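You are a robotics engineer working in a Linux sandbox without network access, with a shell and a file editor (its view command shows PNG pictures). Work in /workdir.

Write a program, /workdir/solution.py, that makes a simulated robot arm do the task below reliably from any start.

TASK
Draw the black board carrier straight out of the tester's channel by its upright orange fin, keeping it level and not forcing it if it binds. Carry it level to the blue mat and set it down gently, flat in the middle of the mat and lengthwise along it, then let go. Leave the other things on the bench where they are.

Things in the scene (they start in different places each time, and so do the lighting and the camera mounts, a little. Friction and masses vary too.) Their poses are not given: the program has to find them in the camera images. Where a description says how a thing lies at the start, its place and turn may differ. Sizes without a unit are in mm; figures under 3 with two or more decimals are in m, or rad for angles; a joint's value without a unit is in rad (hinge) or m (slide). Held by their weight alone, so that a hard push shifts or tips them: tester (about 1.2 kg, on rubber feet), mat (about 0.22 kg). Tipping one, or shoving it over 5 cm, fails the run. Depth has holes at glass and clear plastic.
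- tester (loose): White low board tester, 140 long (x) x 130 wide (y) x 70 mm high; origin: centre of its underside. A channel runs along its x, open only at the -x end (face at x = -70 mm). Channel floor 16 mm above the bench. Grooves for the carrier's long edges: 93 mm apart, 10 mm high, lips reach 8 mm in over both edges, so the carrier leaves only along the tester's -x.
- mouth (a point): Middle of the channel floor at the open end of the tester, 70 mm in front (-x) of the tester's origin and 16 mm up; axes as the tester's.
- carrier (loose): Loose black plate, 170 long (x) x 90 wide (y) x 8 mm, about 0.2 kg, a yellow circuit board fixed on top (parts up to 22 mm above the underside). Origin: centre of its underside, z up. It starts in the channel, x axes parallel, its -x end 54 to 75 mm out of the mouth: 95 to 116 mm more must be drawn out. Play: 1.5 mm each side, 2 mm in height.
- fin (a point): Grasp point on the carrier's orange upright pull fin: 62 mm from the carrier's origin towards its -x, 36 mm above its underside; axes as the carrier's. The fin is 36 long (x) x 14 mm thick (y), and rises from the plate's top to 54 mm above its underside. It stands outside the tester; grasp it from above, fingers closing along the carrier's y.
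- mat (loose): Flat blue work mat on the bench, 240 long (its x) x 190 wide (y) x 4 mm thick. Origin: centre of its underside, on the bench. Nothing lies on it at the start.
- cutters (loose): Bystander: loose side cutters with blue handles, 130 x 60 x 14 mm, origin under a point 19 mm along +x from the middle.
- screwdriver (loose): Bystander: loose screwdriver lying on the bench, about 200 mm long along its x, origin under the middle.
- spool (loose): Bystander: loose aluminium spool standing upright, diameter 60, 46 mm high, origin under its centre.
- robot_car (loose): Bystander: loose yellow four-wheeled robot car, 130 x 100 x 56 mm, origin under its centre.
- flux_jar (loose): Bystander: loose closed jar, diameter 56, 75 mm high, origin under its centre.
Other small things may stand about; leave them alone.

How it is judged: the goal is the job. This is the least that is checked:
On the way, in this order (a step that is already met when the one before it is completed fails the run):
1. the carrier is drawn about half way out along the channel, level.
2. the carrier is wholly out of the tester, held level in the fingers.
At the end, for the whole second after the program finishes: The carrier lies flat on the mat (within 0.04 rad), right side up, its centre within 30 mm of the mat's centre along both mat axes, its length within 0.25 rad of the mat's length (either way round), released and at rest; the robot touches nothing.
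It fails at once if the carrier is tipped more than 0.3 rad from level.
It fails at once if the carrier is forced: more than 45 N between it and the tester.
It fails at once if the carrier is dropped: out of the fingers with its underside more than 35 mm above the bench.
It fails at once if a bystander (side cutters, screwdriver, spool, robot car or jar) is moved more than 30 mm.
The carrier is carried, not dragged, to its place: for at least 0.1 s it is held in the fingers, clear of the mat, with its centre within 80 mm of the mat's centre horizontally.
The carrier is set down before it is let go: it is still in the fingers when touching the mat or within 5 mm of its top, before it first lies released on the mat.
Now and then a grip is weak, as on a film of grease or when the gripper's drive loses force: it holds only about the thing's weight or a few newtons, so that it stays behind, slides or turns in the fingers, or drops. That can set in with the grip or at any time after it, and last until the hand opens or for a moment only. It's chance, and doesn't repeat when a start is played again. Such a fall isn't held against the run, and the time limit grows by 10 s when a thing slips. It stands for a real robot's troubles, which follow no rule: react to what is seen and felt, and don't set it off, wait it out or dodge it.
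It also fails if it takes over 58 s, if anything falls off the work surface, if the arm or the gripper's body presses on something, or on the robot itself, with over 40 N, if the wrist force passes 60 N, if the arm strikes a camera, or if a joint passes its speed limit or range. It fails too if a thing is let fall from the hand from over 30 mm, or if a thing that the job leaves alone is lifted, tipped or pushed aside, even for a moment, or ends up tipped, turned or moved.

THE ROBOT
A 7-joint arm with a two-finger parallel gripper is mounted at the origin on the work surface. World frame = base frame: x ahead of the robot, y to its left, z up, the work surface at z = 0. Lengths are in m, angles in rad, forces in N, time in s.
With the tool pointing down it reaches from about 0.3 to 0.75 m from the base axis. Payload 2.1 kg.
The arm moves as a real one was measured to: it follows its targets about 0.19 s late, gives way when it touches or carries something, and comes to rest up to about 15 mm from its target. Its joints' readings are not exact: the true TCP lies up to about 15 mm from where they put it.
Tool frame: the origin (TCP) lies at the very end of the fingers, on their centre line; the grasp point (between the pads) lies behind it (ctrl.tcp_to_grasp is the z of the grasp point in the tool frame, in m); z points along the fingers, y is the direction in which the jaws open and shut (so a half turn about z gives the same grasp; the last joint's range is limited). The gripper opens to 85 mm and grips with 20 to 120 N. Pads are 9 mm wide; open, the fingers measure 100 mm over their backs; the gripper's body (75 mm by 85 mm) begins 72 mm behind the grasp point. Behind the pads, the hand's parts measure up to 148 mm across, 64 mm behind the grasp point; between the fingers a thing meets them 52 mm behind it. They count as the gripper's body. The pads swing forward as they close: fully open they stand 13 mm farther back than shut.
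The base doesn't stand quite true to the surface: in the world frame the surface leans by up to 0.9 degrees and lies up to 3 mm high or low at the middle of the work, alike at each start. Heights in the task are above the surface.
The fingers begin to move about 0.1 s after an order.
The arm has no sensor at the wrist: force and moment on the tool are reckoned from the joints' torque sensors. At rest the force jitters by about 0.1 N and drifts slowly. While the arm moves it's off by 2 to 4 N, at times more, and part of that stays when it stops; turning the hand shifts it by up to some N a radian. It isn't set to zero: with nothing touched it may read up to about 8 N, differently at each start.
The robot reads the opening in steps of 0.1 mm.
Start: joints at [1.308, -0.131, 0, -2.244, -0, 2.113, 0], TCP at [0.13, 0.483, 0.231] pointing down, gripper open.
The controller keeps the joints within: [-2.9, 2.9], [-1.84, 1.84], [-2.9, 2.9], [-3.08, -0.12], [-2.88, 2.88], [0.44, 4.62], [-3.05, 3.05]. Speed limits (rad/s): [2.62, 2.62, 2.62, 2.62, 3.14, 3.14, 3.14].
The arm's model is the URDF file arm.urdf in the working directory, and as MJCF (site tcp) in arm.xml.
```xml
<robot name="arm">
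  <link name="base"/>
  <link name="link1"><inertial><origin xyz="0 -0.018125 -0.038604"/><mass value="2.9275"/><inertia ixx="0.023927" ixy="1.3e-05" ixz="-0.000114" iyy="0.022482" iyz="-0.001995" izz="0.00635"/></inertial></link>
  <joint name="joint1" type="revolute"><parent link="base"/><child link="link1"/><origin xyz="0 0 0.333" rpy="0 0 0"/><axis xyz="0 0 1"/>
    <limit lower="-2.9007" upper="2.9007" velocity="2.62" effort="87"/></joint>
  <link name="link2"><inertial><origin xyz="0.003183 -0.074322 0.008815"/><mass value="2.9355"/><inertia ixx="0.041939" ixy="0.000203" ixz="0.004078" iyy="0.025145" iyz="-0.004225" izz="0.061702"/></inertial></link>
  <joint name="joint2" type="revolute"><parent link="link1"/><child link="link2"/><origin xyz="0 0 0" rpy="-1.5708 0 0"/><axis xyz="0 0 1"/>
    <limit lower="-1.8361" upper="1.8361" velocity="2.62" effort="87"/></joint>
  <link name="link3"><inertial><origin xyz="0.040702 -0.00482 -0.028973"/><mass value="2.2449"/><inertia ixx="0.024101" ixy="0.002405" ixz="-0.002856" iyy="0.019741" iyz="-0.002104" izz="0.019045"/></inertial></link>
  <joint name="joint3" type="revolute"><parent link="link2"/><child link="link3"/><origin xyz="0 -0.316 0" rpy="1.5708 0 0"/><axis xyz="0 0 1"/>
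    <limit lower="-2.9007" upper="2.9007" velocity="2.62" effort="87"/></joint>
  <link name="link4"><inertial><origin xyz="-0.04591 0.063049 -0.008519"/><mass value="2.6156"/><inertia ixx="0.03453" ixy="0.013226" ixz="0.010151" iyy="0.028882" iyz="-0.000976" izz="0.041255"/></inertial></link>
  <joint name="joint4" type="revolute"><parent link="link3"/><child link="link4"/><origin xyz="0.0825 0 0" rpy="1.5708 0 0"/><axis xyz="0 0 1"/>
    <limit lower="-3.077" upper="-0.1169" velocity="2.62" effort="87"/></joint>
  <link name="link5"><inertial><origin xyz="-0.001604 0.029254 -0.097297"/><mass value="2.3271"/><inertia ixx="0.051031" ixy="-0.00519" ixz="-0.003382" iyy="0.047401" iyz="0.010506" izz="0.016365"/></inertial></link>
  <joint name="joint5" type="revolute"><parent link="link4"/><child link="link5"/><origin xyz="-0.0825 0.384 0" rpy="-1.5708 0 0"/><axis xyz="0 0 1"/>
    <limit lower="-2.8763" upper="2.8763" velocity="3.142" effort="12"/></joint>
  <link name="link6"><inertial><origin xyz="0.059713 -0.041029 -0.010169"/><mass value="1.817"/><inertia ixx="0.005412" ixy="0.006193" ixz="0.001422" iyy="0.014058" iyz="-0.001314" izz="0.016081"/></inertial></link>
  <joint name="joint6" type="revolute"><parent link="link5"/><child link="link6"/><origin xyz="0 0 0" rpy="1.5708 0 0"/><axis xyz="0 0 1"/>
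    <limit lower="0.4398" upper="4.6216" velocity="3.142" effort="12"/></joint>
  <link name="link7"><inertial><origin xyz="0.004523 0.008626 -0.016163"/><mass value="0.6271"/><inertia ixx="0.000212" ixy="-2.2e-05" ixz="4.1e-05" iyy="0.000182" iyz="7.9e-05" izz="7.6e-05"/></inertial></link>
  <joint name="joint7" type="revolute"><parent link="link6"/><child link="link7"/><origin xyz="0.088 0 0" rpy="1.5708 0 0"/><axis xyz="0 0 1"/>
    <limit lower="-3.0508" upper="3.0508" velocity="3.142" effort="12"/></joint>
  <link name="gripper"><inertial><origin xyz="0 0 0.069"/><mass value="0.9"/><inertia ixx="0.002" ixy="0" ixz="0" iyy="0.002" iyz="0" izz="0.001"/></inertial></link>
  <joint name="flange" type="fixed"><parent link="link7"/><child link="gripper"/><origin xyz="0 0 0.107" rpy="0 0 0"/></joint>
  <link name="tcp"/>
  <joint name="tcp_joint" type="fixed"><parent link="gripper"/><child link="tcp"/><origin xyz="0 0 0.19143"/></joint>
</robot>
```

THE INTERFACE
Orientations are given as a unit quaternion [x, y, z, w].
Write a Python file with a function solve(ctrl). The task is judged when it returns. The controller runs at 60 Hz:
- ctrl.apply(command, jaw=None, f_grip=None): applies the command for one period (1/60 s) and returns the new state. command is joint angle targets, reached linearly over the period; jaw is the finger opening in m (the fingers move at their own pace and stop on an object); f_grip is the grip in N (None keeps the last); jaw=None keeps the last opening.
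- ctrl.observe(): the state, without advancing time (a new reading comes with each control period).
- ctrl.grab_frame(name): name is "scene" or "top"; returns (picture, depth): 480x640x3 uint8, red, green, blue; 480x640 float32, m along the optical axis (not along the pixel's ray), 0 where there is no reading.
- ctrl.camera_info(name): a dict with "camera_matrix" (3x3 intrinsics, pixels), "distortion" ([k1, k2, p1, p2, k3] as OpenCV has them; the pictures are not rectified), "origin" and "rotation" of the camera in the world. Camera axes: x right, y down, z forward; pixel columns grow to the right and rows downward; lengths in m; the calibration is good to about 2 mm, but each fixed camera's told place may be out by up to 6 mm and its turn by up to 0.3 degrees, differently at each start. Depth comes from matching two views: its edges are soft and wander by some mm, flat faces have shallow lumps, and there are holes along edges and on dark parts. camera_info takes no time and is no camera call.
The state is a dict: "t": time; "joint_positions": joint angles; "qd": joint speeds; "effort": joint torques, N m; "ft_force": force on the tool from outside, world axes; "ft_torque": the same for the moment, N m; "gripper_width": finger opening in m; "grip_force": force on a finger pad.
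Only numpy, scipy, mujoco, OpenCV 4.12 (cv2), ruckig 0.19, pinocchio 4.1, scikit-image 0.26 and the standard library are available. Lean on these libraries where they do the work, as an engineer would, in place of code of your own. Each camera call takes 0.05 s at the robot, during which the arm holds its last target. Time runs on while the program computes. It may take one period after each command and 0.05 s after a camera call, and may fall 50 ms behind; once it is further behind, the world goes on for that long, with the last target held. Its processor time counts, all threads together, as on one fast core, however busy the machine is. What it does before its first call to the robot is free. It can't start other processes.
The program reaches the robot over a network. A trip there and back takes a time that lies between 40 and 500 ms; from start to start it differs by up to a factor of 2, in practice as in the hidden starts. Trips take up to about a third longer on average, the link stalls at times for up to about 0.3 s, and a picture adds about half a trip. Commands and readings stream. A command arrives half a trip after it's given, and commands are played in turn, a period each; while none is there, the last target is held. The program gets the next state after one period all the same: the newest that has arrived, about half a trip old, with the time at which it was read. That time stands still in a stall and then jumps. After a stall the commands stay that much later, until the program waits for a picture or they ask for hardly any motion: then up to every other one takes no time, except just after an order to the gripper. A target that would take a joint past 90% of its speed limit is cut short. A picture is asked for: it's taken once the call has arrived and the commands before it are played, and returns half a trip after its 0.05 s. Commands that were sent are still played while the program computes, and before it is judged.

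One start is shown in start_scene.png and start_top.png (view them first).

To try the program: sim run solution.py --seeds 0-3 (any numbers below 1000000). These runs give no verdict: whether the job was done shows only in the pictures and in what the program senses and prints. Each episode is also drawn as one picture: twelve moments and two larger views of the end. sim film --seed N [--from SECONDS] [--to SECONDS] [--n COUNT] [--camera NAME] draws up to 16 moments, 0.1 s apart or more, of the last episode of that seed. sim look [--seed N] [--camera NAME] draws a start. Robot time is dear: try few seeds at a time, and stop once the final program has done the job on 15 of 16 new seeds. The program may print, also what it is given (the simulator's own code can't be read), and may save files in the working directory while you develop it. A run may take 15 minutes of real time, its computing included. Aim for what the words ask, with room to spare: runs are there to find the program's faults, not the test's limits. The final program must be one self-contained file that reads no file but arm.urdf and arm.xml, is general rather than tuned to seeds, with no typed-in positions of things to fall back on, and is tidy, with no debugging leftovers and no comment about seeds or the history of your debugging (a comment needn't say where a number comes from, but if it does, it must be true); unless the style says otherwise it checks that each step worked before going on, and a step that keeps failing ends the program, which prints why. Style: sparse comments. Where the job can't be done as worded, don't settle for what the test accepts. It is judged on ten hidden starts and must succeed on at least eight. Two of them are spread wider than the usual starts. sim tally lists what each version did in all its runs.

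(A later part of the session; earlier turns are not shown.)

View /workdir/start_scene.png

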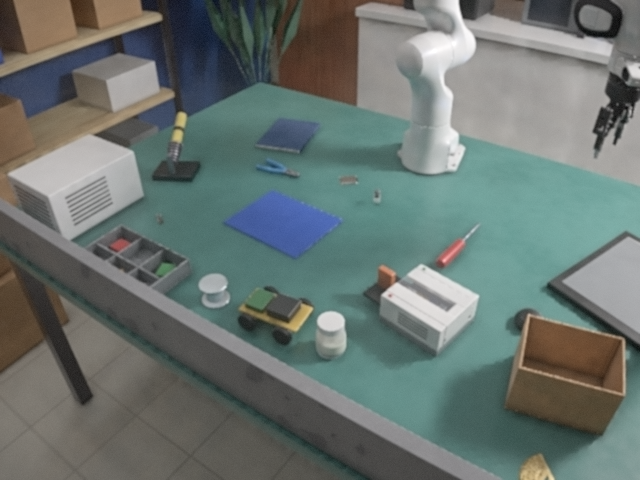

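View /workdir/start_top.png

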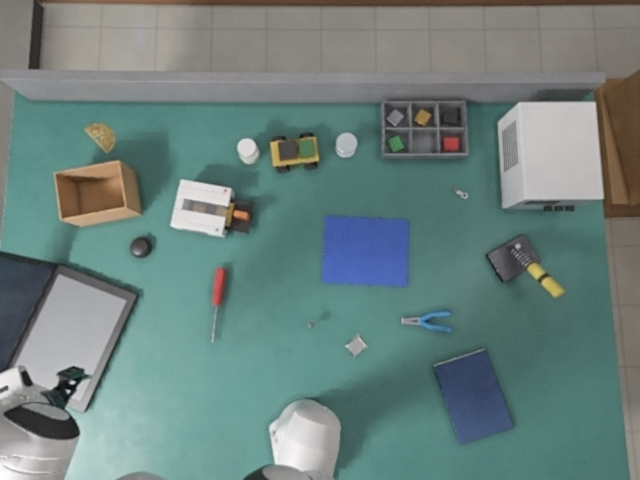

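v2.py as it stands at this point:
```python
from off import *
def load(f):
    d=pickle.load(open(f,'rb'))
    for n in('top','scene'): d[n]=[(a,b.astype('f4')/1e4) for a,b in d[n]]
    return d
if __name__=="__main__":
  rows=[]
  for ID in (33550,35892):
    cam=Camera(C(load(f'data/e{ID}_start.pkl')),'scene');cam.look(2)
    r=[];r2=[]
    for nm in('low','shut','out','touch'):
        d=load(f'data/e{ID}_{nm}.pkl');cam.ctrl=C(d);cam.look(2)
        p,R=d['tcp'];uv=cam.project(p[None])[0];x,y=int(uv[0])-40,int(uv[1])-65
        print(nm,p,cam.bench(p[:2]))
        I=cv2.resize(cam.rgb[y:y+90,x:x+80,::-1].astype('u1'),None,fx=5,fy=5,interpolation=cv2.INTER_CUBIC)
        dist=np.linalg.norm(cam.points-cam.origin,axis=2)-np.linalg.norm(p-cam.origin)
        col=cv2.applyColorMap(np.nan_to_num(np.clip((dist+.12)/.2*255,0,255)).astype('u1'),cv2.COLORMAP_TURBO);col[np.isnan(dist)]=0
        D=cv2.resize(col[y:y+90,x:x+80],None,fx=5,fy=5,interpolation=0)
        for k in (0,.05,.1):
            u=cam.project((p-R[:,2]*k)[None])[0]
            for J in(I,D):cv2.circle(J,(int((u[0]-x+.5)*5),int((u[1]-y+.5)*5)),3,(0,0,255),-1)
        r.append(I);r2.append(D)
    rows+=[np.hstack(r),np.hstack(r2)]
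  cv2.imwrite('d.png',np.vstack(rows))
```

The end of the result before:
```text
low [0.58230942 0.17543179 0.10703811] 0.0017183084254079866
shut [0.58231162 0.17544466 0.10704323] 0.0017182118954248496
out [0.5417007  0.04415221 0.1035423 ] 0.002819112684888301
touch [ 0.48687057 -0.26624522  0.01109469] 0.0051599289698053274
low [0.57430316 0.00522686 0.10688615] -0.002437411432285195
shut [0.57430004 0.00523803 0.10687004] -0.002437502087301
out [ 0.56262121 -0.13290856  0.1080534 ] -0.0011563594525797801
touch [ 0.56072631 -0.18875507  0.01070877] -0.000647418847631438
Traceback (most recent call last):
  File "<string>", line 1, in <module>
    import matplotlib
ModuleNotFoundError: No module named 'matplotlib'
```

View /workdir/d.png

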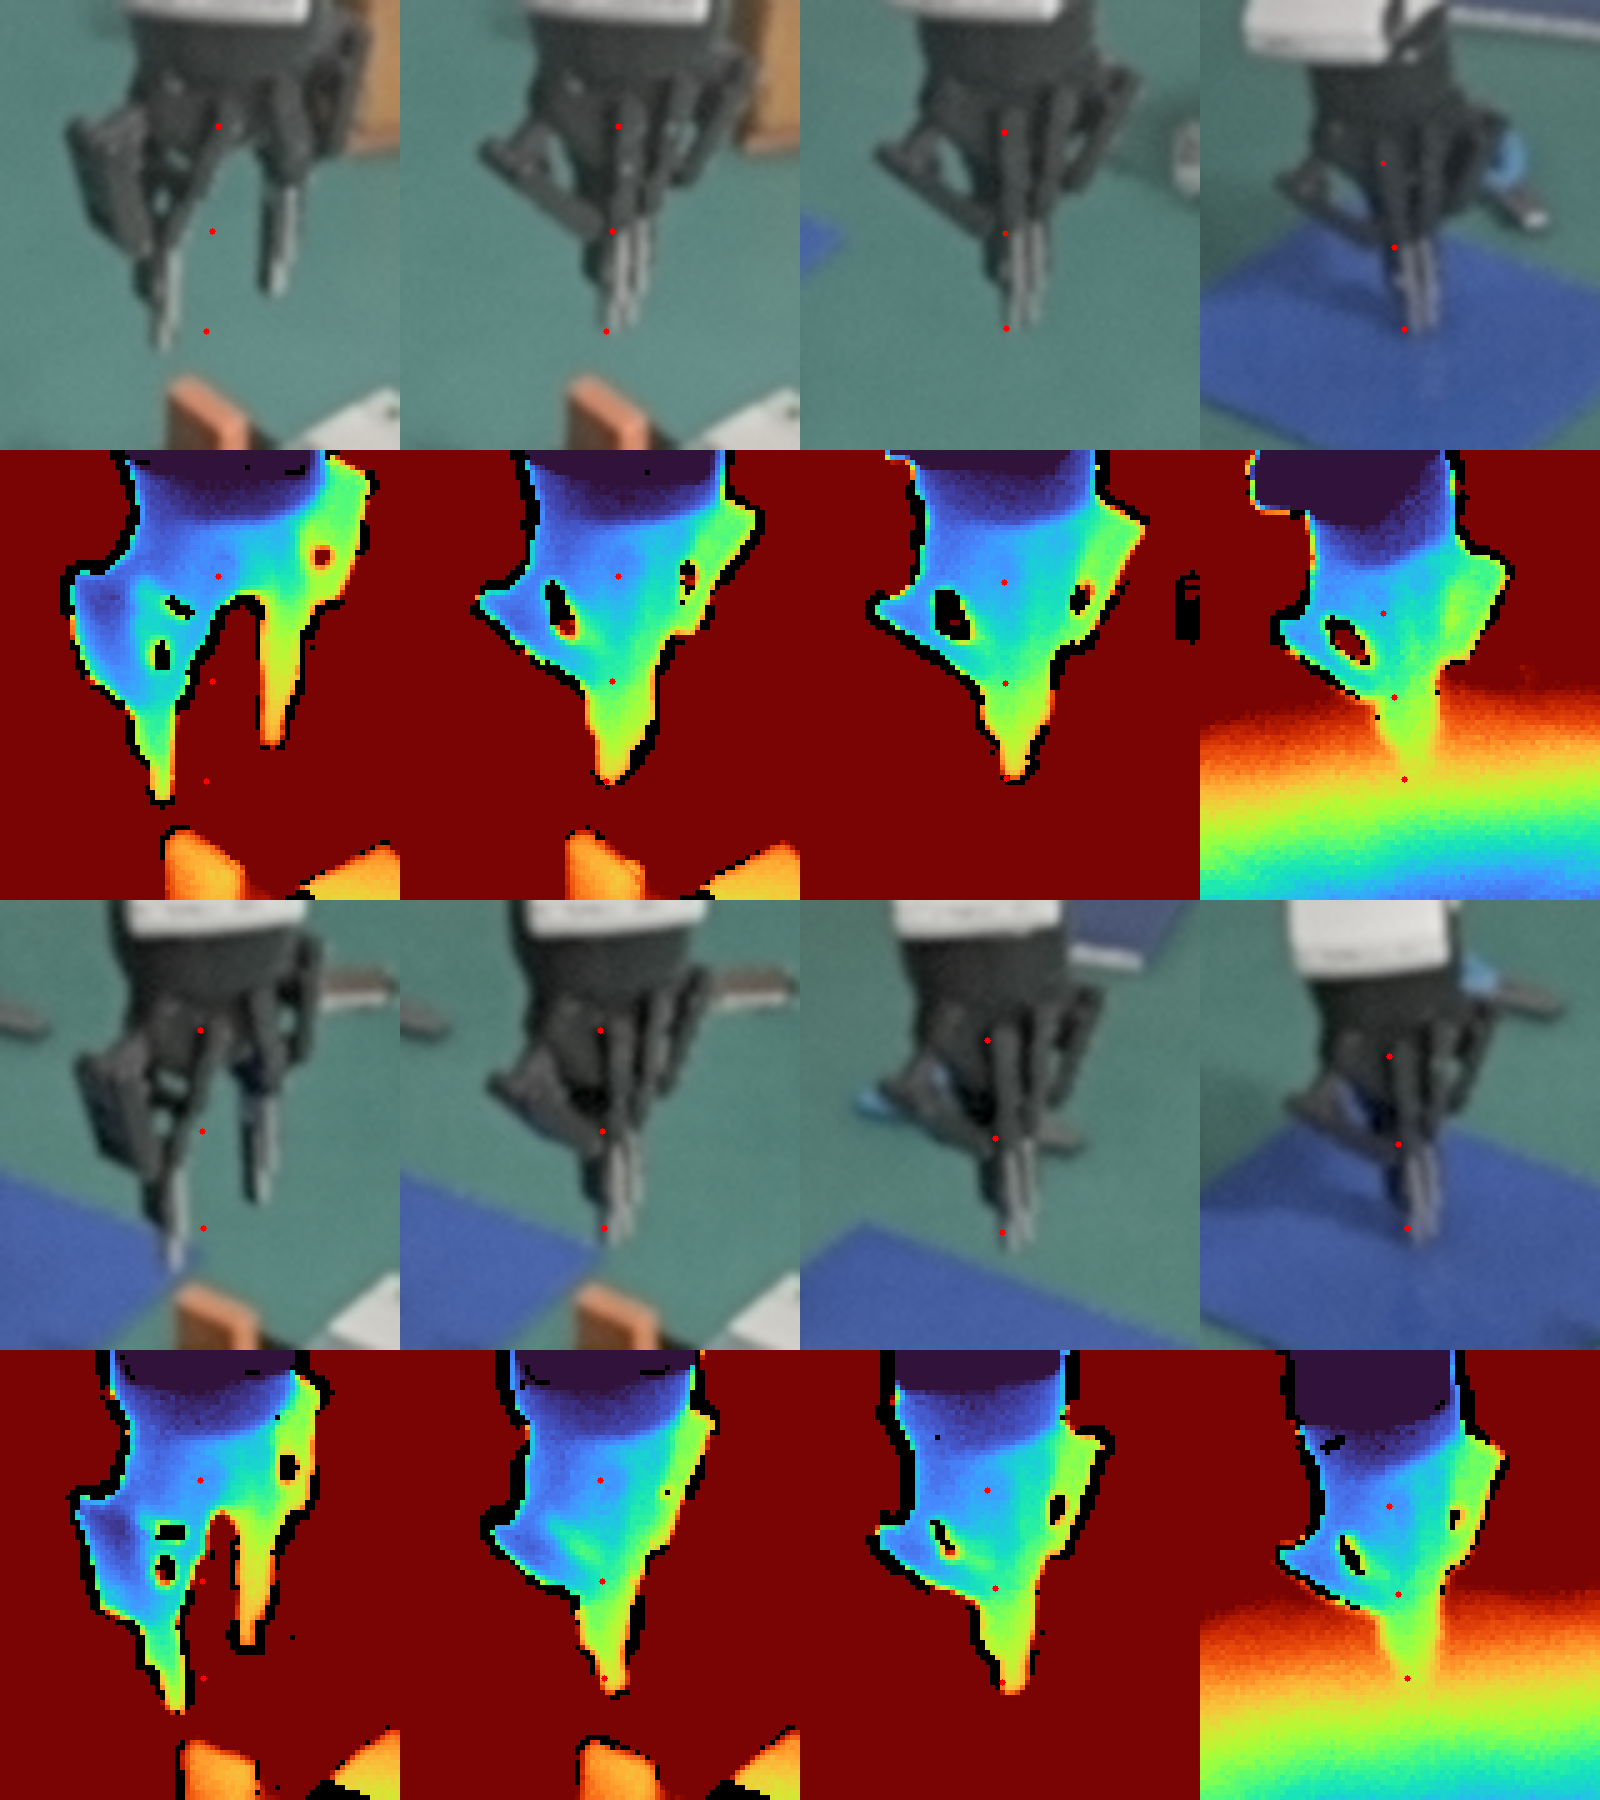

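```bash
cd /workdir; cat > plot.py <<'E'
import cv2,numpy as np
def plot(t,panels,f,W=1500,H=200):
    out=[]
    for name,Y in panels:
        Y=np.atleast_2d(Y.T).T;I=np.full((H,W,3),255,'u1');lo,hi=np.nanmin(Y),np.nanmax(Y)+1e-9
        X=(t-t[0])/(t[-1]-t[0])*(W-60)+55
        for s in range(int(t[0])+1,int(t[-1])+1):
            x=int((s-t[0])/(t[-1]-t[0])*(W-60)+55);cv2.line(I,(x,0),(x,H),(225,)*3);cv2.putText(I,str(s),(x,H-2),0,.35,(0,0,0))
        for v in np.linspace(lo,hi,5):
            y=int(H-12-(v-lo)/(hi-lo)*(H-24));cv2.line(I,(55,y),(W,y),(225,)*3);cv2.putText(I,f'{v:.3g}',(0,y+4),0,.4,(0,0,0))
        for k in range(Y.shape[1]):
            cv2.polylines(I,[np.c_[X,H-12-(Y[:,k]-lo)/(hi-lo)*(H-24)].astype('i4')],False,[(0,0,255),(0,160,0),(255,0,0),(0,0,0)][k%4],1,16)
        cv2.putText(I,name,(60,12),0,.5,(0,0,0));out.append(I)
    cv2.imwrite(f,np.vstack(out))
E
cat > v3.py <<'E'
from v2 import *
from plot import plot
L=pickle.load(open('data/e33550_log.pkl','rb'))['log']
q,qm=L[:,18:25],L[:,25:32]
t=np.arange(len(L))/60
lag=np.argmin([np.abs(q[:-k]-qm[k:]).mean() for k in range(1,60)])+1;print(lag)
e=qm[lag:]-q[:-lag];v=np.gradient(q,axis=0)[:-lag]*60
plot(t[:-lag],[(f'j{j+1} err mrad, sign',np.c_[np.clip(e[:,j]*1e3,-25,25),np.tanh(v[:,j]/.01)*5]) for j in (0,1,3,4,5,6)]+[('F',L[:-lag,10:13]),('M',L[:-lag,13:16])],'p.png')
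for ID in (33550,35892):
    cam=Camera(C(load(f'data/e{ID}_start.pkl')),'scene');cam.look(2)
    for nm in('shut','out','mat','matlow'):
        d=load(f'data/e{ID}_{nm}.pkl');cam.ctrl=C(d);cam.look(2)
        p,R=d['tcp'];rel=cam.points-p
        near=(np.hypot(rel[...,0],rel[...,1])<.035)&(rel[...,2]>-.025)&(rel[...,2]<.06)&(cam.height>.012)
        core=cv2.erode(near.astype('u1'),np.ones((3,3)))>0
        print(ID,nm,'low',np.sort(rel[near][:,2])[[0,2,5]].round(4))
        for z in (0,.01,.02,.03,.04):
            m=core&(abs(rel[...,2]-z-.005)<.005);m2=near&(abs(rel[...,2]-z-.005)<.005)
            if m.any():print('   ',z,m.sum(),(rel[m].mean(0)*1e3).round(1),m2.sum(),(rel[m2].mean(0)*1e3).round(1))
E
python3 v3.py
```

View /workdir/p.png

```text
18
33550 shut low [-0.0195 -0.019  -0.0166]
    0 9 [-4.3  0.8  5.8] 18 [-9.5 -0.9  5.6]
    0.01 14 [-2.4  3.6 16.4] 28 [-9.1  0.9 16.1]
    0.02 24 [-1.5  4.8 25.6] 32 [-4.   3.1 25.3]
    0.03 39 [-0.2  4.5 35. ] 49 [-2.4  3.2 35. ]
    0.04 37 [ 1.5  4.3 44.6] 45 [-0.7  3.2 44.9]
33550 out low [-0.0233 -0.0171 -0.0054]
    0 6 [-4.5  0.9  6.2] 16 [-12.5  -3.2   5.9]
    0.01 11 [-3.6  2.  15.1] 20 [-9.  -0.  15.3]
    0.02 22 [-2.1  4.1 25.7] 33 [-6.2  1.9 25.3]
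    0.03 34 [-0.2  4.2 35.4] 44 [-2.8  3.3 35.5]
    0.04 39 [-0.3  4.7 44.8] 45 [-1.3  3.1 44.8]
33550 mat low [-0.0143 -0.004  -0.002 ]
    0 3 [-6.8  1.5  5.8] 9 [-10.9  -3.5   5.5]
    0.01 2 [-3.2  4.6 14.6] 12 [-11.1  -2.2  14.4]
    0.02 12 [-0.   7.2 25.9] 23 [-3.4  2.1 25.6]
    0.03 25 [ 1.3  8.3 35.6] 32 [-2.2  6.7 35.7]
    0.04 24 [ 0.2  9.2 45.1] 32 [-1.3  6.6 45.2]
33550 matlow low [-0.0182 -0.017  -0.0149]
    0 13 [-7.8  3.6  5.7] 19 [-11.5  -0.3   5.7]
    0.01 14 [-5.4  5.3 15.1] 19 [-7.9  2.3 15.3]
    0.02 17 [-3.9  6.4 25.4] 29 [-8.9  1.8 25. ]
    0.03 30 [-3.5  6.5 34.9] 37 [-5.2  4.  35.1]
    0.04 29 [-3.3  6.8 45. ] 35 [-4.9  4.9 44.4]
35892 shut low [-0.0194 -0.0137 -0.0112]
    0 12 [-2.2  3.6  5.2] 17 [-5.6  0.4  5.4]
    0.01 11 [ 1.4  4.4 15.3] 20 [-3.2 -2.5 14.7]
    0.02 28 [ 2.4  2.9 25.2] 36 [-1.4  1.5 24.8]
    0.03 28 [ 3.4  3.2 35.4] 35 [-0.7  2.5 35.2]
    0.04 23 [ 2.5  4.9 44.3] 30 [-0.4  3.2 44.6]
35892 out low [-0.0239 -0.0209 -0.0112]
    0 8 [-3.2  3.7  4.6] 14 [-7.6  0.2  4.2]
    0.01 14 [-2.2  5.6 14.9] 24 [-5.1  1.8 15.6]
    0.02 25 [-1.   5.  25.3] 35 [-2.8  2.6 24.9]
    0.03 33 [-0.2  6.3 35. ] 43 [-3.4  2.8 34.8]
    0.04 27 [ 1.9  7.1 44.7] 35 [-0.5  4.5 45.1]
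35892 mat low [-0.0222 -0.0191 -0.0128]
    0 10 [-3.9  6.2  4.1] 21 [-8.6  1.4  5.4]
    0.01 15 [-2.9  6.4 15.3] 22 [-5.3  1.1 15.2]
    0.02 27 [-1.7  5.6 25.4] 37 [-3.9  3.1 25.2]
    0.03 28 [ 1.3  4.7 35.3] 36 [-0.9  2.2 35.3]
    0.04 22 [ 1.9  5.7 44. ] 30 [-1.8  3.3 44.5]
35892 matlow low [-0.0234 -0.0211 -0.0194]
    0 16 [-3.1  5.5  4.2] 24 [-5.6  0.2  4.6]
    0.01 20 [-1.3  7.  14.8] 29 [-4.2  3.  15.4]
    0.02 28 [ 0.6  6.1 24.5] 32 [-0.6  4.8 24.6]
    0.03 33 [ 3.2  6.4 34.6] 41 [ 0.3  4.  34.5]
    0.04 23 [ 2.2  8.  44.2] 31 [-1.2  5.3 44.5]
```

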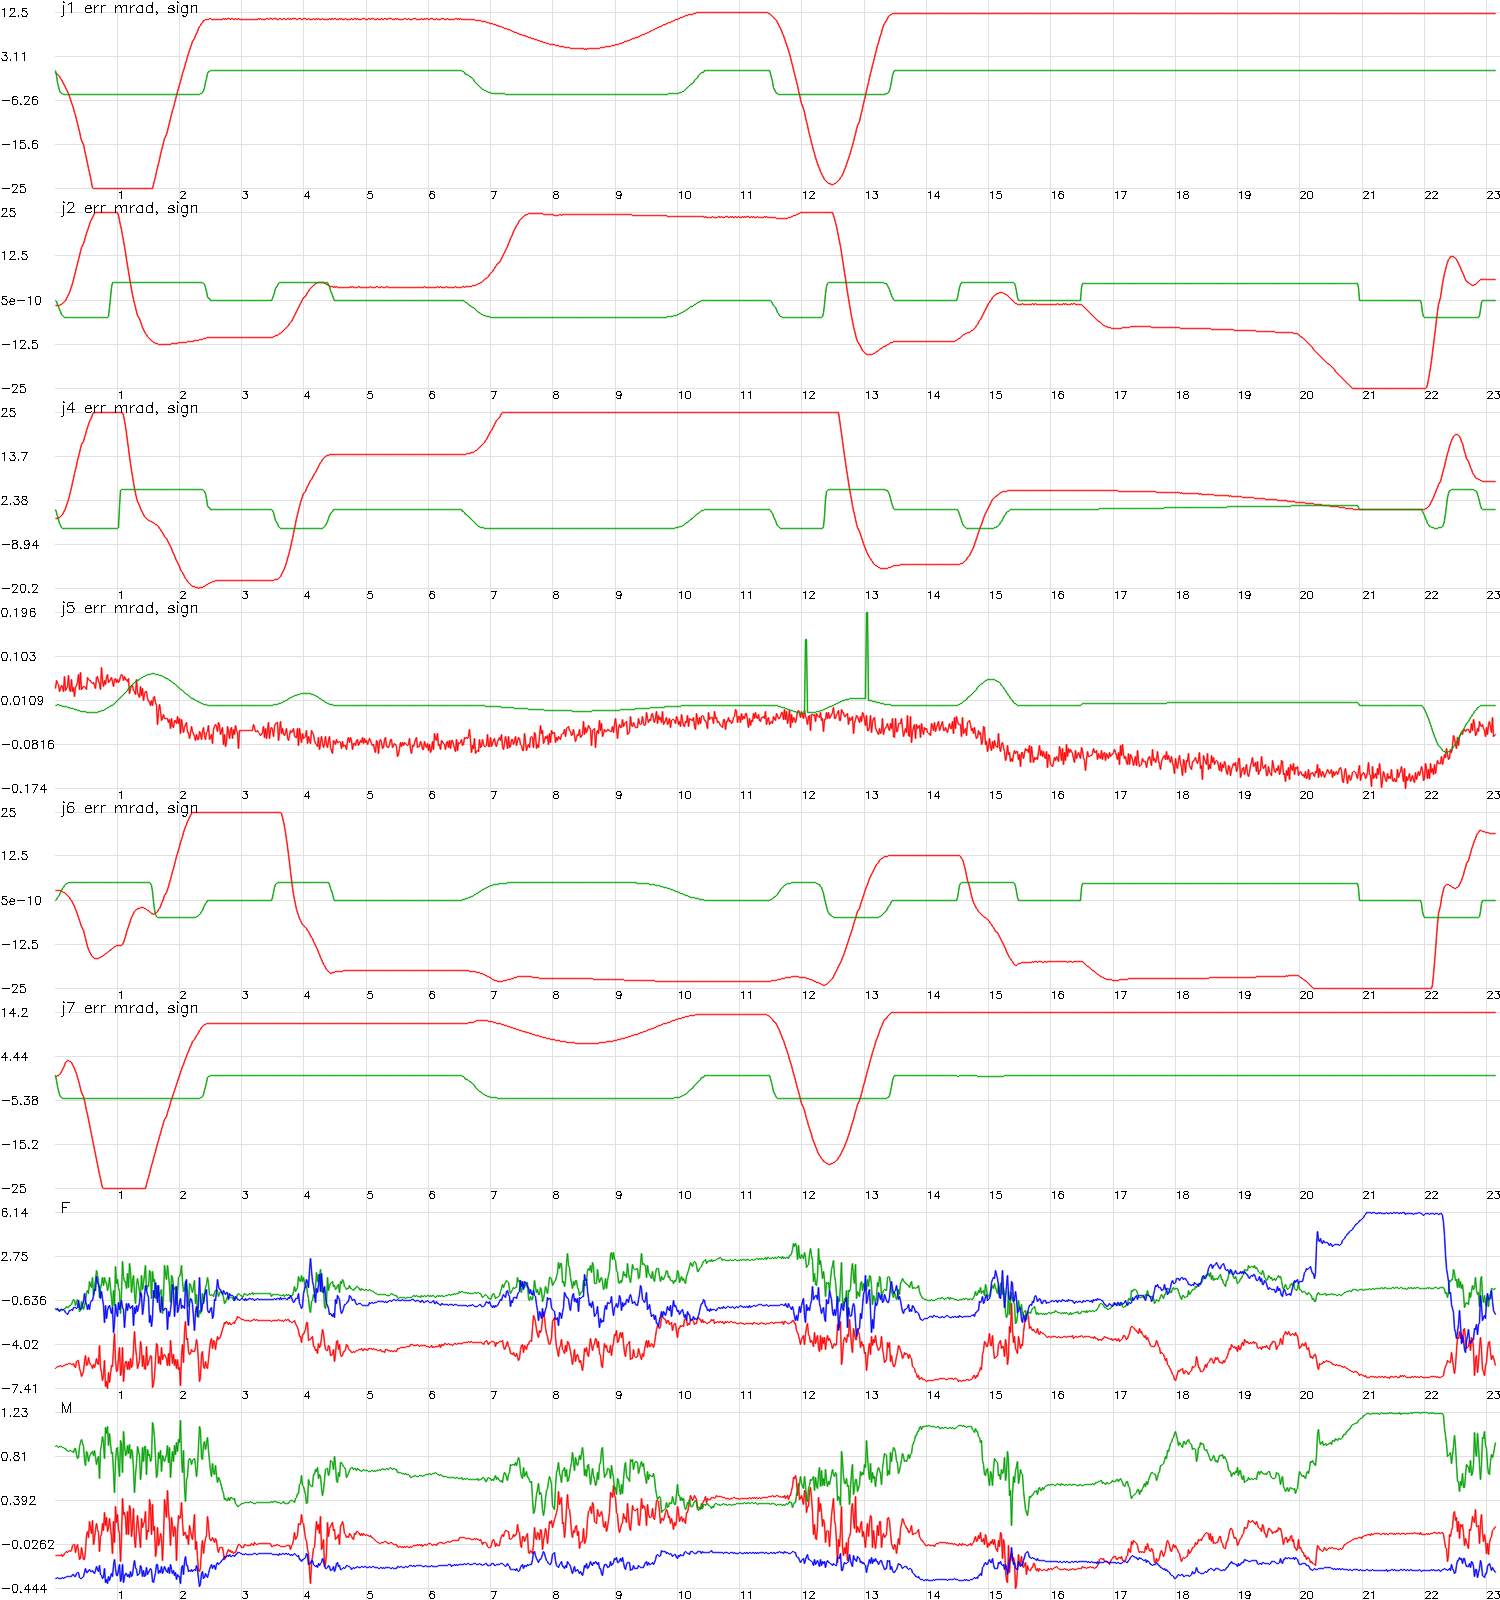

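```bash
cd /workdir; cat >> perc.py <<'E'

def find_fingertips(cam, guess):
    """The end of the shut, upright fingers as (x, y, height), searched for around `guess`."""
    xy, level = guess[:2], guess[2]
    towards = unit(np.arctan2(*(cam.origin[:2] - xy)[::-1]))
    for radius in (0.04, 0.025):
        near = (np.linalg.norm(cam.points[..., :2] - xy, axis=2) < radius) & (abs(cam.height - guess[2] - 0.025) < 0.05)
        near = max(blobs(near, 40), key=np.count_nonzero, default=None)
        if near is None:
            return None
        shank = ndimage.binary_erosion(near, np.ones((3, 3))) & (abs(cam.height - level - 0.032) < 0.014)
        if shank.sum() < 15:
            return None
        xy = cam.points[shank][:, :2].mean(0) - 0.003 * towards
        # Edge depths smear into the background, so heights are read where the rays pass the fingers' axis.
        rays = cam.rays[near]
        reach = (xy - cam.origin[:2]) @ towards / (rays[:, :2] @ towards)
        level = np.sort(cam.origin[2] + reach * rays[:, 2])[:4].mean() - cam.bench(xy)
    return np.r_[xy, level]
E
cat > v4.py <<'E'
from v2 import *
for ID in (33550,35892):
    cam=Camera(C(load(f'data/e{ID}_start.pkl')),'scene');cam.look(2)
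    for nm in('shut','out','mat'):
        d=load(f'data/e{ID}_{nm}.pkl');cam.ctrl=C(d)
        p,R=d['tcp'];g=p-[0,0,cam.bench(p[:2])]
        for k in (1,1,2):
            cam.look(k);print(ID,nm,((find_fingertips(cam,g)-g)*1e3).round(1),end=' | ')
        print()
E
python3 v4.py
```

```text
33550 shut [-2.9  3.1  2.2] | 33550 shut [-2.7  3.3 -0.1] | 33550 shut [-2.9  3.2 -0.4] | 
33550 out [-3.4  3.3  3.8] | 33550 out [-2.7  2.2  3.1] | 33550 out [-2.9  2.6  3.2] | 
33550 mat [-1.1  6.5  7.4] | 33550 mat [-1.   6.7  7.5] | 33550 mat [-1.2  6.8  7.5] | 
35892 shut [ 1.   1.4 -3.1] | 35892 shut [ 1.4  2.8 -2.3] | 35892 shut [ 1.1  1.8 -2.9] | 
35892 out [-2.9  5.2 -1.8] | 35892 out [-5.7  4.8 -5.3] | 35892 out [-2.5  3.8 -3.4] | 
35892 mat [-2.2  3.7 -3.2] | 35892 mat [-1.4  3.5 -4.9] | 35892 mat [-2.2  3.7 -5.2] |
```

```bash
cd /workdir; cat > v4.py <<'E'
from v2 import *
rows=[]
for ID in (33550,35892):
    cam=Camera(C(load(f'data/e{ID}_start.pkl')),'scene');cam.look(1);bg=cam.rgb.copy()
    r=[]
    for nm in('shut','out','mat'):
        d=load(f'data/e{ID}_{nm}.pkl');cam.ctrl=C(d)
        p,R=d['tcp'];g=p-[0,0,cam.bench(p[:2])]
        cam.look(2);f=find_fingertips(cam,g)
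        side=unit(np.arctan2(*(cam.origin[:2]-f[:2])[::-1])+np.pi/2)
        hs=g[2]+np.arange(.03,-.03,-.001);s=np.arange(-.03,.0301,.001)
        xy=np.tile(f[:2]+s[:,None]*side,(len(hs),1));H=np.repeat(hs,len(s))
        ratio=np.log((cam.rgb+5)/(bg+5));ratio-=np.median(ratio,axis=(0,1))
        chroma=np.linalg.norm(ratio-ratio.mean(2,keepdims=True),axis=2)
        A=cam.sample(chroma,xy,H).reshape(len(hs),-1);B=cam.sample(np.linalg.norm(ratio,axis=2),xy,H).reshape(len(hs),-1)
        I=np.dstack([cam.sample(cam.rgb[...,k],xy,H).reshape(len(hs),-1) for k in(2,1,0)])
        r.append(np.vstack([I,np.dstack([A*700]*3),np.dstack([B*200]*3)]))
        for M in(A,B):
            pr=M[:,25:36].mean(1);top=np.median(pr[5:20]);print(ID,nm,top.round(2),pr[-10:].mean().round(2),30-np.argmax((pr<top/2)&(np.arange(60)>12)),end=' | ')
        print()
    rows.append(np.hstack(r))
cv2.imwrite('d.png',cv2.resize(np.hstack(rows).clip(0,255).astype('u1'),None,fx=4,fy=4))
E
python3 v4.py
```

View /workdir/d.png

```text
33550 shut 0.23 0.0 -1 | 33550 shut 0.38 0.04 1 | 
33550 out 0.18 0.01 -2 | 33550 out 0.4 0.04 2 | 
33550 mat 0.19 0.01 -2 | 33550 mat 0.28 0.03 -1 | 
35892 shut 0.19 0.01 -7 | 35892 shut 1.01 0.03 10 | 
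35892 out 0.2 0.01 -9 | 35892 out 0.57 0.02 -4 | 
35892 mat 0.2 0.01 -10 | 35892 mat 0.62 0.03 5 |
```

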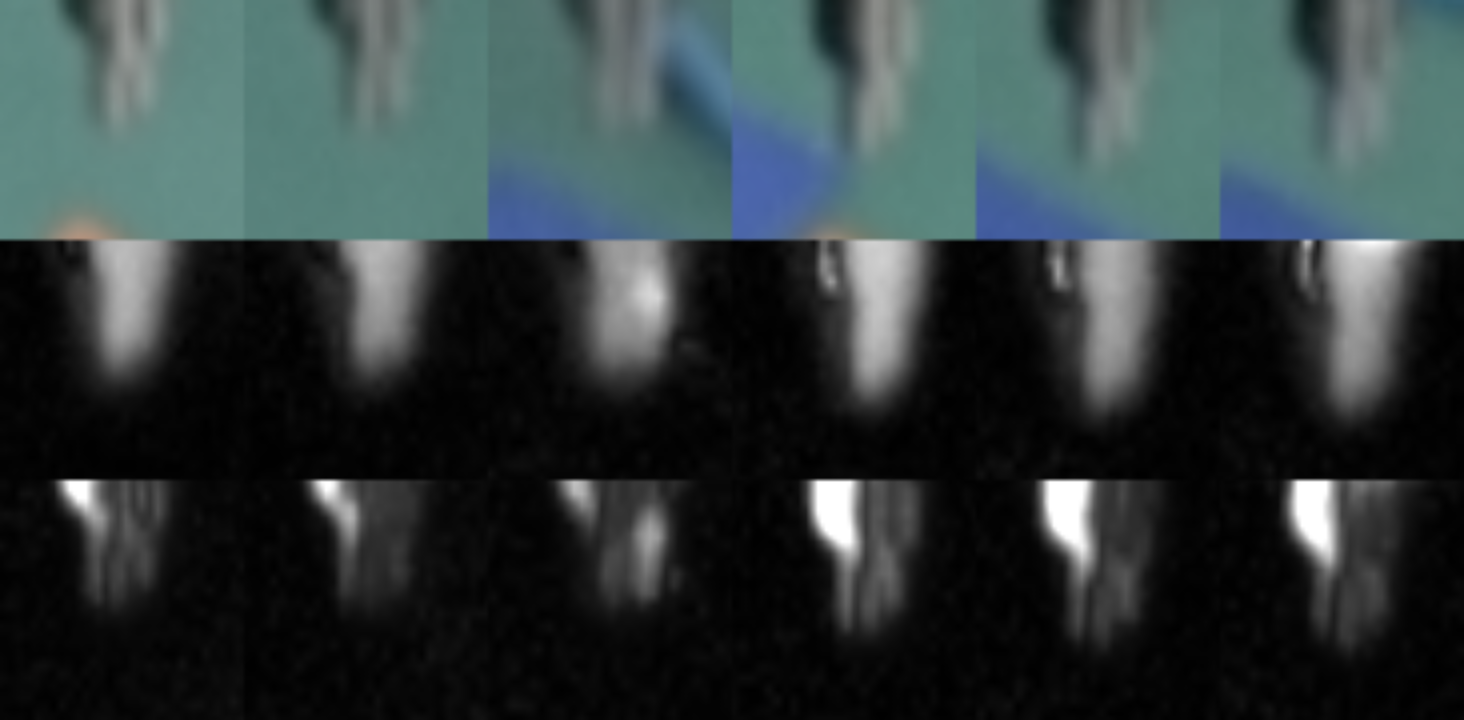

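```bash
cd /workdir; cat > solution.py <<'E'
"""Draw the board carrier out of the tester and set it down on the mat.

Places are (x, y, height above the bench) in the top camera's frame; the scene camera and the arm are tied to it.
"""
from typing import NamedTuple

import cv2
import mujoco
import numpy as np
from scipy import ndimage, optimize
from scipy.spatial.transform import Rotation

DT = 1 / 60
TESTER = (0.140, 0.130, 0.070)
CARRIER = (0.170, 0.090, 0.008)
MAT = (0.240, 0.190, 0.004)
CHANNEL_FLOOR = 0.016
FIN_BACK, FIN_GRASP, FIN_TOP, FIN_THICK = 0.062, 0.036, 0.054, 0.014
FIN_TO_TAIL = FIN_BACK + CARRIER[0] / 2

UP = np.array([0.0, 0.0, 1.0])
TRAVEL_HEIGHT = 0.19
JAW_OPEN = 0.044
GRIP = 100.0
SAG = 0.004  # how far the arm gives under the carrier's weight


class Failure(Exception):
    pass


def unit(yaw):
    return np.array([np.cos(yaw), np.sin(yaw)])


def bearing(xy):
    return np.arctan2(xy[1], xy[0])


def wrap(angle, period=2 * np.pi):
    return (angle + period / 2) % period - period / 2


def axes(yaw, pitch=0.0):
    return Rotation.from_euler("ZY", [yaw, pitch]).as_matrix()


def to_local(xy, centre, yaw):
    return (xy - centre) @ axes(yaw)[:2, :2]


def ease(u):
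    return u**3 * (10 - 15 * u + 6 * u * u)


class Rect(NamedTuple):
    centre: np.ndarray
    yaw: float


class Camera:
    def __init__(self, ctrl, name):
        info = ctrl.camera_info(name)
        self.ctrl, self.name = ctrl, name
        self.K, self.dist = np.array(info["camera_matrix"]), np.array(info["distortion"])
        self.origin = np.array(info["origin"])
        self.R = Rotation.from_quat(info["rotation"]).as_matrix()
        pixels = np.stack(np.meshgrid(np.arange(640.0), np.arange(480.0)), -1)
        flat = cv2.undistortPoints(pixels.reshape(-1, 1, 2), self.K, self.dist).reshape(480, 640, 2)
        self.rays = (np.dstack([flat, np.ones((480, 640))]) @ self.R.T).astype(np.float32)
        self.plane = None

    def look(self, count=2):
        frames = [self.ctrl.grab_frame(self.name) for _ in range(count)]
        self.rgb = np.mean([f[0] for f in frames], 0, dtype=np.float32)
        self.hsv = cv2.cvtColor(self.rgb / 255, cv2.COLOR_RGB2HSV)
        depths = np.array([f[1] for f in frames])
        seen = (depths > 0).sum(0, dtype=np.float32)
        depth = depths.sum(0) / np.where(seen > 0, seen, np.float32(np.nan))
        points = self.origin + self.rays * depth[..., None]
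        if self.plane is None:
            self.fit_bench(points[::4, ::4].reshape(-1, 3))
        self.xy = points[..., :2]
        self.height = points[..., 2] - self.bench(self.xy)

    def fit_bench(self, p):
        p = p[(abs(p[:, 2]) < 0.03) & (p[:, 0] > 0.2) & (np.hypot(p[:, 0], p[:, 1]) < 0.85)]
        A, keep = np.c_[p[:, :2], np.ones(len(p))], np.ones(len(p), bool)
        for band in (0.012, 0.006, 0.004, 0.004):
            self.plane = np.linalg.lstsq(A[keep], p[keep, 2], rcond=None)[0]
            keep = abs(A @ self.plane - p[:, 2]) < band

    def align(self, seen, true):
        """Shift and turn the camera over the bench so that a landmark comes to its true place."""
        turn = axes(wrap(true.yaw - seen.yaw, np.pi))
        altitude = self.origin[2] - self.bench(self.origin[:2])
        self.origin[:2] = true.centre + turn[:2, :2] @ (self.origin[:2] - seen.centre)
        self.origin[2] = self.bench(self.origin[:2]) + altitude
        self.R, self.rays = turn @ self.R, self.rays @ turn.T.astype(np.float32)

    def bench(self, xy):
        return xy @ self.plane[:2] + self.plane[2]

    def on_level(self, mask, height):
        rays = self.rays[mask]
        drop = self.bench(self.origin[:2]) + height - self.origin[2]
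        return self.origin[:2] + rays[:, :2] * (drop / (rays[:, 2] - rays[:, :2] @ self.plane[:2]))[:, None]

    def sample(self, image, xy, height):
        points = np.dstack([xy, self.bench(xy) + height]).reshape(-1, 3)
        uv = cv2.projectPoints((points - self.origin) @ self.R, np.zeros(3), np.zeros(3), self.K, self.dist)[0][:, 0]
        return ndimage.map_coordinates(image, uv.T[::-1], order=1, mode="nearest").reshape(xy.shape[:2])

    def colour(self, hue, spread, saturation, value=0.15):
        h, s, v = np.moveaxis(self.hsv, -1, 0)
        return (abs(wrap(h - hue, 360)) < spread) & (s > saturation) & (v > value)

    def tint(self):
        return self.rgb / (self.rgb.mean(2, keepdims=True) + 1e-3) - 1


def blobs(mask, least):
    count, labels, stats, _ = cv2.connectedComponentsWithStats(mask.astype(np.uint8))
    return [labels == i for i in range(1, count) if stats[i, cv2.CC_STAT_AREA] >= least]


def bounding(xy):
    centre, (a, b), degrees = cv2.minAreaRect(xy.astype(np.float32))
    return Rect(np.array(centre), np.radians(degrees + (90 if a < b else 0))), max(a, b), min(a, b)


def fit_edges(cam, image, rect, size, height):
    """Snap a rectangle to the steepest fall of `image` across its sides."""
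    centre, yaw = rect
    steps = np.linspace(-0.008, 0.008, 33)
    for _ in range(2):
        rows, offsets = [], []
        for side in range(4):
            normal, along = unit(yaw + side * np.pi / 2), unit(yaw + (side + 1) * np.pi / 2)
            s = np.linspace(-1, 1, 24) * (size[1 - side % 2] / 2 - 0.008)
            xy = centre + s[:, None, None] * along + (size[side % 2] / 2 + steps)[:, None] * normal
            fall = -np.gradient(cam.sample(image, xy, height), axis=1)
            weight = np.clip(fall - 0.5 * fall.max(1, keepdims=True), 1e-12, None)
            offsets += list(weight @ steps / weight.sum(1))
            rows += [[*normal, -v, 1.0] for v in s]
        A, b = np.array(rows), np.array(offsets)
        x = optimize.least_squares(lambda x: A @ x - b, np.zeros(4), lambda x: A, loss="cauchy", f_scale=0.0007).x
        centre, yaw = centre + x[:2], yaw + x[2]
    return Rect(centre, yaw)


def find_mat(cam):
    best, least = None, 0.035
    for blob in blobs(cam.colour(228, 22, 0.35) & ~(abs(cam.height) > 0.02), 1500):
        rect, length, width = bounding(cam.on_level(blob, MAT[2]))
        error = abs(length - MAT[0]) + abs(width - MAT[1])
        if error < least:
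            best, least = rect, error
    return best and fit_edges(cam, cam.rgb[..., 2] - cam.rgb[..., 1], best, MAT, MAT[2])


def orange(cam):
    return cam.colour(18, 14, 0.35, 0.3)


def find_fins(cam):
    fins = []
    for blob in blobs(orange(cam) & (cam.height > 0.03) & (cam.height < 0.1), 20):
        top = np.percentile(cam.height[blob], 75)
        rect, length, width = bounding(cam.on_level(blob & (cam.height > top - 0.012), top))
        if 0.024 < length < 0.046 and width < 0.022:
            fins.append((rect, top))
    return fins


def find_tester(cam):
    lid = ndimage.binary_closing((abs(cam.height - TESTER[2]) < 0.012) & (cam.hsv[..., 1] < 0.25), np.ones((3, 3)))
    fins = find_fins(cam)
    for blob in blobs(lid, 1200):
        rect, length, width = bounding(cam.on_level(blob, TESTER[2]))
        if abs(length - TESTER[0]) + abs(width - TESTER[1]) > 0.035:
            continue
        for fin, _ in fins:
            inwards = rect.centre - fin.centre
            skew = wrap(rect.yaw - bearing(inwards), np.pi / 2)
            if 0.08 < np.linalg.norm(inwards) < 0.2 and abs(skew) < 0.2:
                return fit_edges(cam, cam.rgb.min(2), Rect(rect.centre, bearing(inwards) + skew), TESTER, TESTER[2]), fin.centre


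def find_fingertips(cam, empty_tint, guess):
    """The end of the shut, upright fingers: range from depth, outline from where their grey hides the background."""
    xy, level = guess[:2], guess[2]
    facing = bearing(cam.origin[:2] - xy)
    for radius in (0.04, 0.025):
        near = (np.linalg.norm(cam.xy - xy, axis=2) < radius) & (abs(cam.height - level - 0.025) < 0.05)
        shank = ndimage.binary_erosion(near, np.ones((3, 3))) & (abs(cam.height - level - 0.032) < 0.014)
        if shank.sum() < 15:
            return None
        xy = cam.xy[shank].mean(0) - 0.003 * unit(facing)
    strength = (empty_tint**2).sum(2)
    hidden = ((empty_tint - cam.tint()) * empty_tint).sum(2) / (strength + 0.002)
    across, heights = np.linspace(-0.015, 0.015, 31), level + np.linspace(0.035, -0.03, 66)
    grid = np.tile(xy + across[:, None] * unit(facing + np.pi / 2), (len(heights), 1, 1))
    cover = cam.sample(hidden, grid, heights[:, None]) > 0.5
    fingers = max(blobs(cover, 100), key=np.count_nonzero, default=None)
    if fingers is None:
        return None
    last = np.flatnonzero(fingers.sum(1) >= 4)[-1]
    middle = across[np.nonzero(fingers[max(last - 12, 0):last + 1])[1]].mean()
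    return np.r_[xy + middle * unit(facing + np.pi / 2), heights[last] + 0.002]


class Arm:
    """Streams fingertip poses. `yaw` and `pitch` are those of a carrier held square in the fingers."""

    def __init__(self, ctrl, model):
        self.ctrl, self.model, self.data = ctrl, model, mujoco.MjData(model)
        self.state = ctrl.observe()
        self.q = np.array(self.state["joint_positions"])
        self.plane, self.offset = np.zeros(3), np.zeros(3)
        self.lean, self.flip = np.eye(3), 0.0
        self.target, R = self.fk(self.q)
        self.yaw, self.pitch = bearing(R[:, 0]), 0.0
        self.jaw = None

    def fk(self, q):
        self.data.qpos[:] = q
        mujoco.mj_kinematics(self.model, self.data)
        return self.data.site_xpos[0].copy(), self.data.site_xmat[0].reshape(3, 3).copy()

    def ik(self, p, R):
        q, J = self.q.copy(), np.zeros((6, 7))
        for _ in range(20):
            p0, R0 = self.fk(q)
            error = np.r_[p - p0, cv2.Rodrigues(R @ R0.T)[0].ravel()]
            if abs(error).max() < 1e-5:
                if np.all(abs(q - self.model.jnt_range.mean(1)) < np.ptp(self.model.jnt_range, axis=1) / 2 - 0.03):
                    return q
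                break
            mujoco.mj_comPos(self.model, self.data)
            mujoco.mj_jacSite(self.model, self.data, J[:3], J[3:], 0)
            J[:, 2] = 0
            q += J.T @ np.linalg.solve(J @ J.T + 1e-5 * np.eye(6), error)
        raise Failure("a pose is out of the arm's reach")

    def shift(self, p):
        return self.offset + UP * (p[:2] @ self.plane[:2] + self.plane[2])

    def set_bench(self, plane):
        self.plane = plane
        self.target = self.target - self.shift(self.target)
        self.lean = Rotation.from_rotvec([plane[1], -plane[0], 0]).as_matrix()

    def tip(self):
        p = self.fk(self.ctrl.observe()["joint_positions"])[0]
        return p - self.shift(p)

    def step(self, target, yaw, pitch):
        self.target, self.yaw, self.pitch = target, yaw, pitch
        R = self.lean @ axes(yaw, pitch) @ axes(self.flip) @ np.diag([1.0, -1.0, -1.0])
        self.q = self.ik(target + self.shift(target), R)
        self.state = self.ctrl.apply(self.q, self.jaw, GRIP)

    def glide(self, goal, seconds, yaw=None, pitch=None, stop=None):
        start = np.r_[self.target, self.yaw, self.pitch]
        end = np.r_[goal, self.yaw if yaw is None else yaw, self.pitch if pitch is None else pitch]
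        for u in np.linspace(0, 1, round(seconds / DT) + 1)[1:]:
            pose = start + (end - start) * ease(u)
            self.step(pose[:3], *pose[3:])
            if stop and stop():
                return False
        return True

    def hold(self, seconds):
        self.glide(self.target, seconds)

    def settle(self):
        self.hold(0.3)
        for _ in range(15):
            then, tip = self.state["t"], self.tip()
            self.hold(0.1)
            if self.state["t"] - then > 0.05 and np.linalg.norm(self.tip() - tip) < 0.0003:
                return

    def force(self, seconds=0.1):
        readings = []
        for _ in range(round(seconds / DT)):
            self.hold(DT)
            readings.append(self.state["ft_force"])
        return np.mean(readings, 0)
E
cat > e2.py <<'E'
def solve(ctrl):
    model=mujoco.MjModel.from_xml_path('arm.xml')
    top,scene=Camera(ctrl,'top'),Camera(ctrl,'scene');a=Arm(ctrl,model)
    top.look();scene.look();mat=find_mat(top);tester,fin=find_tester(top)
    scene.align(find_mat(scene),mat);empty=scene.tint()
    a.set_bench((top.plane+scene.plane)/2)
    yaw=tester.yaw;d=np.r_[unit(yaw),0];Rz=axes(yaw)
    a.jaw=0.0
    a.glide(np.r_[fin,.17],2.2,yaw);a.glide(np.r_[fin,.11],.8);a.settle();scene.look()
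    tip=a.tip();f=find_fingertips(scene,empty,tip);print('offset',((tip-f)*1e3).round(1),a.plane)
    a.offset+=tip-f;a.target=a.target-(tip-f)
    a.jaw=JAW_OPEN
    g=np.r_[fin,CHANNEL_FLOOR+FIN_GRASP+ctrl.tcp_to_grasp]
    a.glide(g+UP*.05,.8);a.glide(g,1.5);a.settle();t0=a.tip();print('err',((t0-g)@Rz*1e3).round(1));f0=a.force();scene.look()
    for w in np.linspace(JAW_OPEN,0,40): a.jaw=w;a.hold(DT)
    a.settle();print('closed',a.state['gripper_width'],a.state['grip_force'],((a.tip()-t0)@Rz*1e3).round(1),((a.force()-f0)@Rz).round(1));scene.look()
    L=FIN_TO_TAIL+TESTER[0]/2+to_local(fin,*tester)[0]+.025
    a.glide(a.tip()-d*L+UP*SAG,5,stop=lambda:np.linalg.norm(a.state['ft_force']-f0)>14);a.settle();print('out',((a.tip()-a.target)@Rz*1e3).round(1),((a.force()-f0)@Rz).round(1));scene.look()
    y2=yaw+wrap(mat.yaw-yaw,np.pi);g=np.r_[mat.centre-FIN_BACK*unit(y2),a.target[2]+.008]
    a.glide(g,3,y2);a.settle();scene.look();print(a.tip(),g)
    a.glide(g-UP*.034,3.5);a.settle();print(a.tip(),a.target,a.force()-f0);scene.look()
    a.jaw=JAW_OPEN;a.hold(.7);a.glide(g+UP*.13,1.5);a.glide(np.array([.2,.42,.22]),2.5);a.settle();top.look();scene.look()
    print(ctrl.observe()['t'])
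E
cat > rec.py <<'E'

_solve=solve
def solve(ctrl):
    import pickle
    class W:
        tcp_to_grasp=ctrl.tcp_to_grasp
        log=[];frames=[]
        def observe(s): return ctrl.observe()
        def camera_info(s,n): return ctrl.camera_info(n)
        def apply(s,q,jaw=None,f_grip=None):
            r=ctrl.apply(q,jaw,f_grip);s.log.append((q,jaw,r));return r
        def grab_frame(s,n):
            f=ctrl.grab_frame(n);s.frames.append((n,f,ctrl.observe(),len(s.log)));return f
    w=W()
    try: _solve(w)
    finally:
        ID=int(ctrl.camera_info('top')['origin'][0]*1e5);print('ID',ID)
        fr=[(n,(f[0],(f[1]*1e4).clip(0,65000).astype('u2')),s,k) for n,f,s,k in w.frames[:40]]
        pickle.dump(dict(log=w.log,frames=fr,top_info=ctrl.camera_info('top'),scene_info=ctrl.camera_info('scene')),open(f'data/r{ID}.pkl','wb'))
E
cat solution.py e2.py rec.py > exp.py; sim run exp.py --seeds 5-6
```

```text
seed 5: ran (29.23 s, 0.2 s of it while the program computed)
  peaks (forces smoothed over 0.04 s; joint_speed as a share of its limit): {'wrist_N': 4.68, 'joint_speed': 0.5}
  printed:
    offset [ 2.4 -2.6  2. ] [-0.00613308 -0.00695412  0.00148434]
    err [0.6 0.2 3.6]
    closed 0.011388 97.52738490625006 [ 0.3 -1.2  1. ] [-0.1  2.4  1.2]
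    out [ 3.5 -3.1 -5.1] [ 0.3  0.9 -4.1]
    [ 0.50707574 -0.16780988  0.04929566] [ 0.50540166 -0.17125536  0.04994307]
    [ 0.50252897 -0.16641663  0.0256667 ] [ 0.50540166 -0.17125536  0.01594307] [-2.15327753  0.1735808   4.84225727]
    27.9167
    ID 34434
seed 6: ran (29.35 s, 0.25 s of it while the program computed)
  peaks (forces smoothed over 0.04 s; joint_speed as a share of its limit): {'wrist_N': 3.93, 'joint_speed': 0.55}
  printed:
    offset [ 6.6 -1.6  3. ] [-0.00291834 -0.00847598 -0.00036889]
    err [0.8 1.8 3.8]
    closed 0.011388 97.67426605676064 [-0.2 -2.8  0.9] [-0.8  2.1  4.4]
    out [ 3.  -3.5 -5.5] [-0.3 -1.6 -2.3]
    [ 0.52748512 -0.24282131  0.04441848] [ 0.52300212 -0.244791    0.04993204]
    [ 0.52433273 -0.24146392  0.02456601] [ 0.52300212 -0.244791    0.01593204] [-2.10191534  0.20059605  4.11178443]
    27.9833
    ID 37152
seed 5 drawn, picture: /workdir/pics/film_8_5.png
seed 6 drawn, picture: /workdir/pics/film_8_6.png
2 run
```

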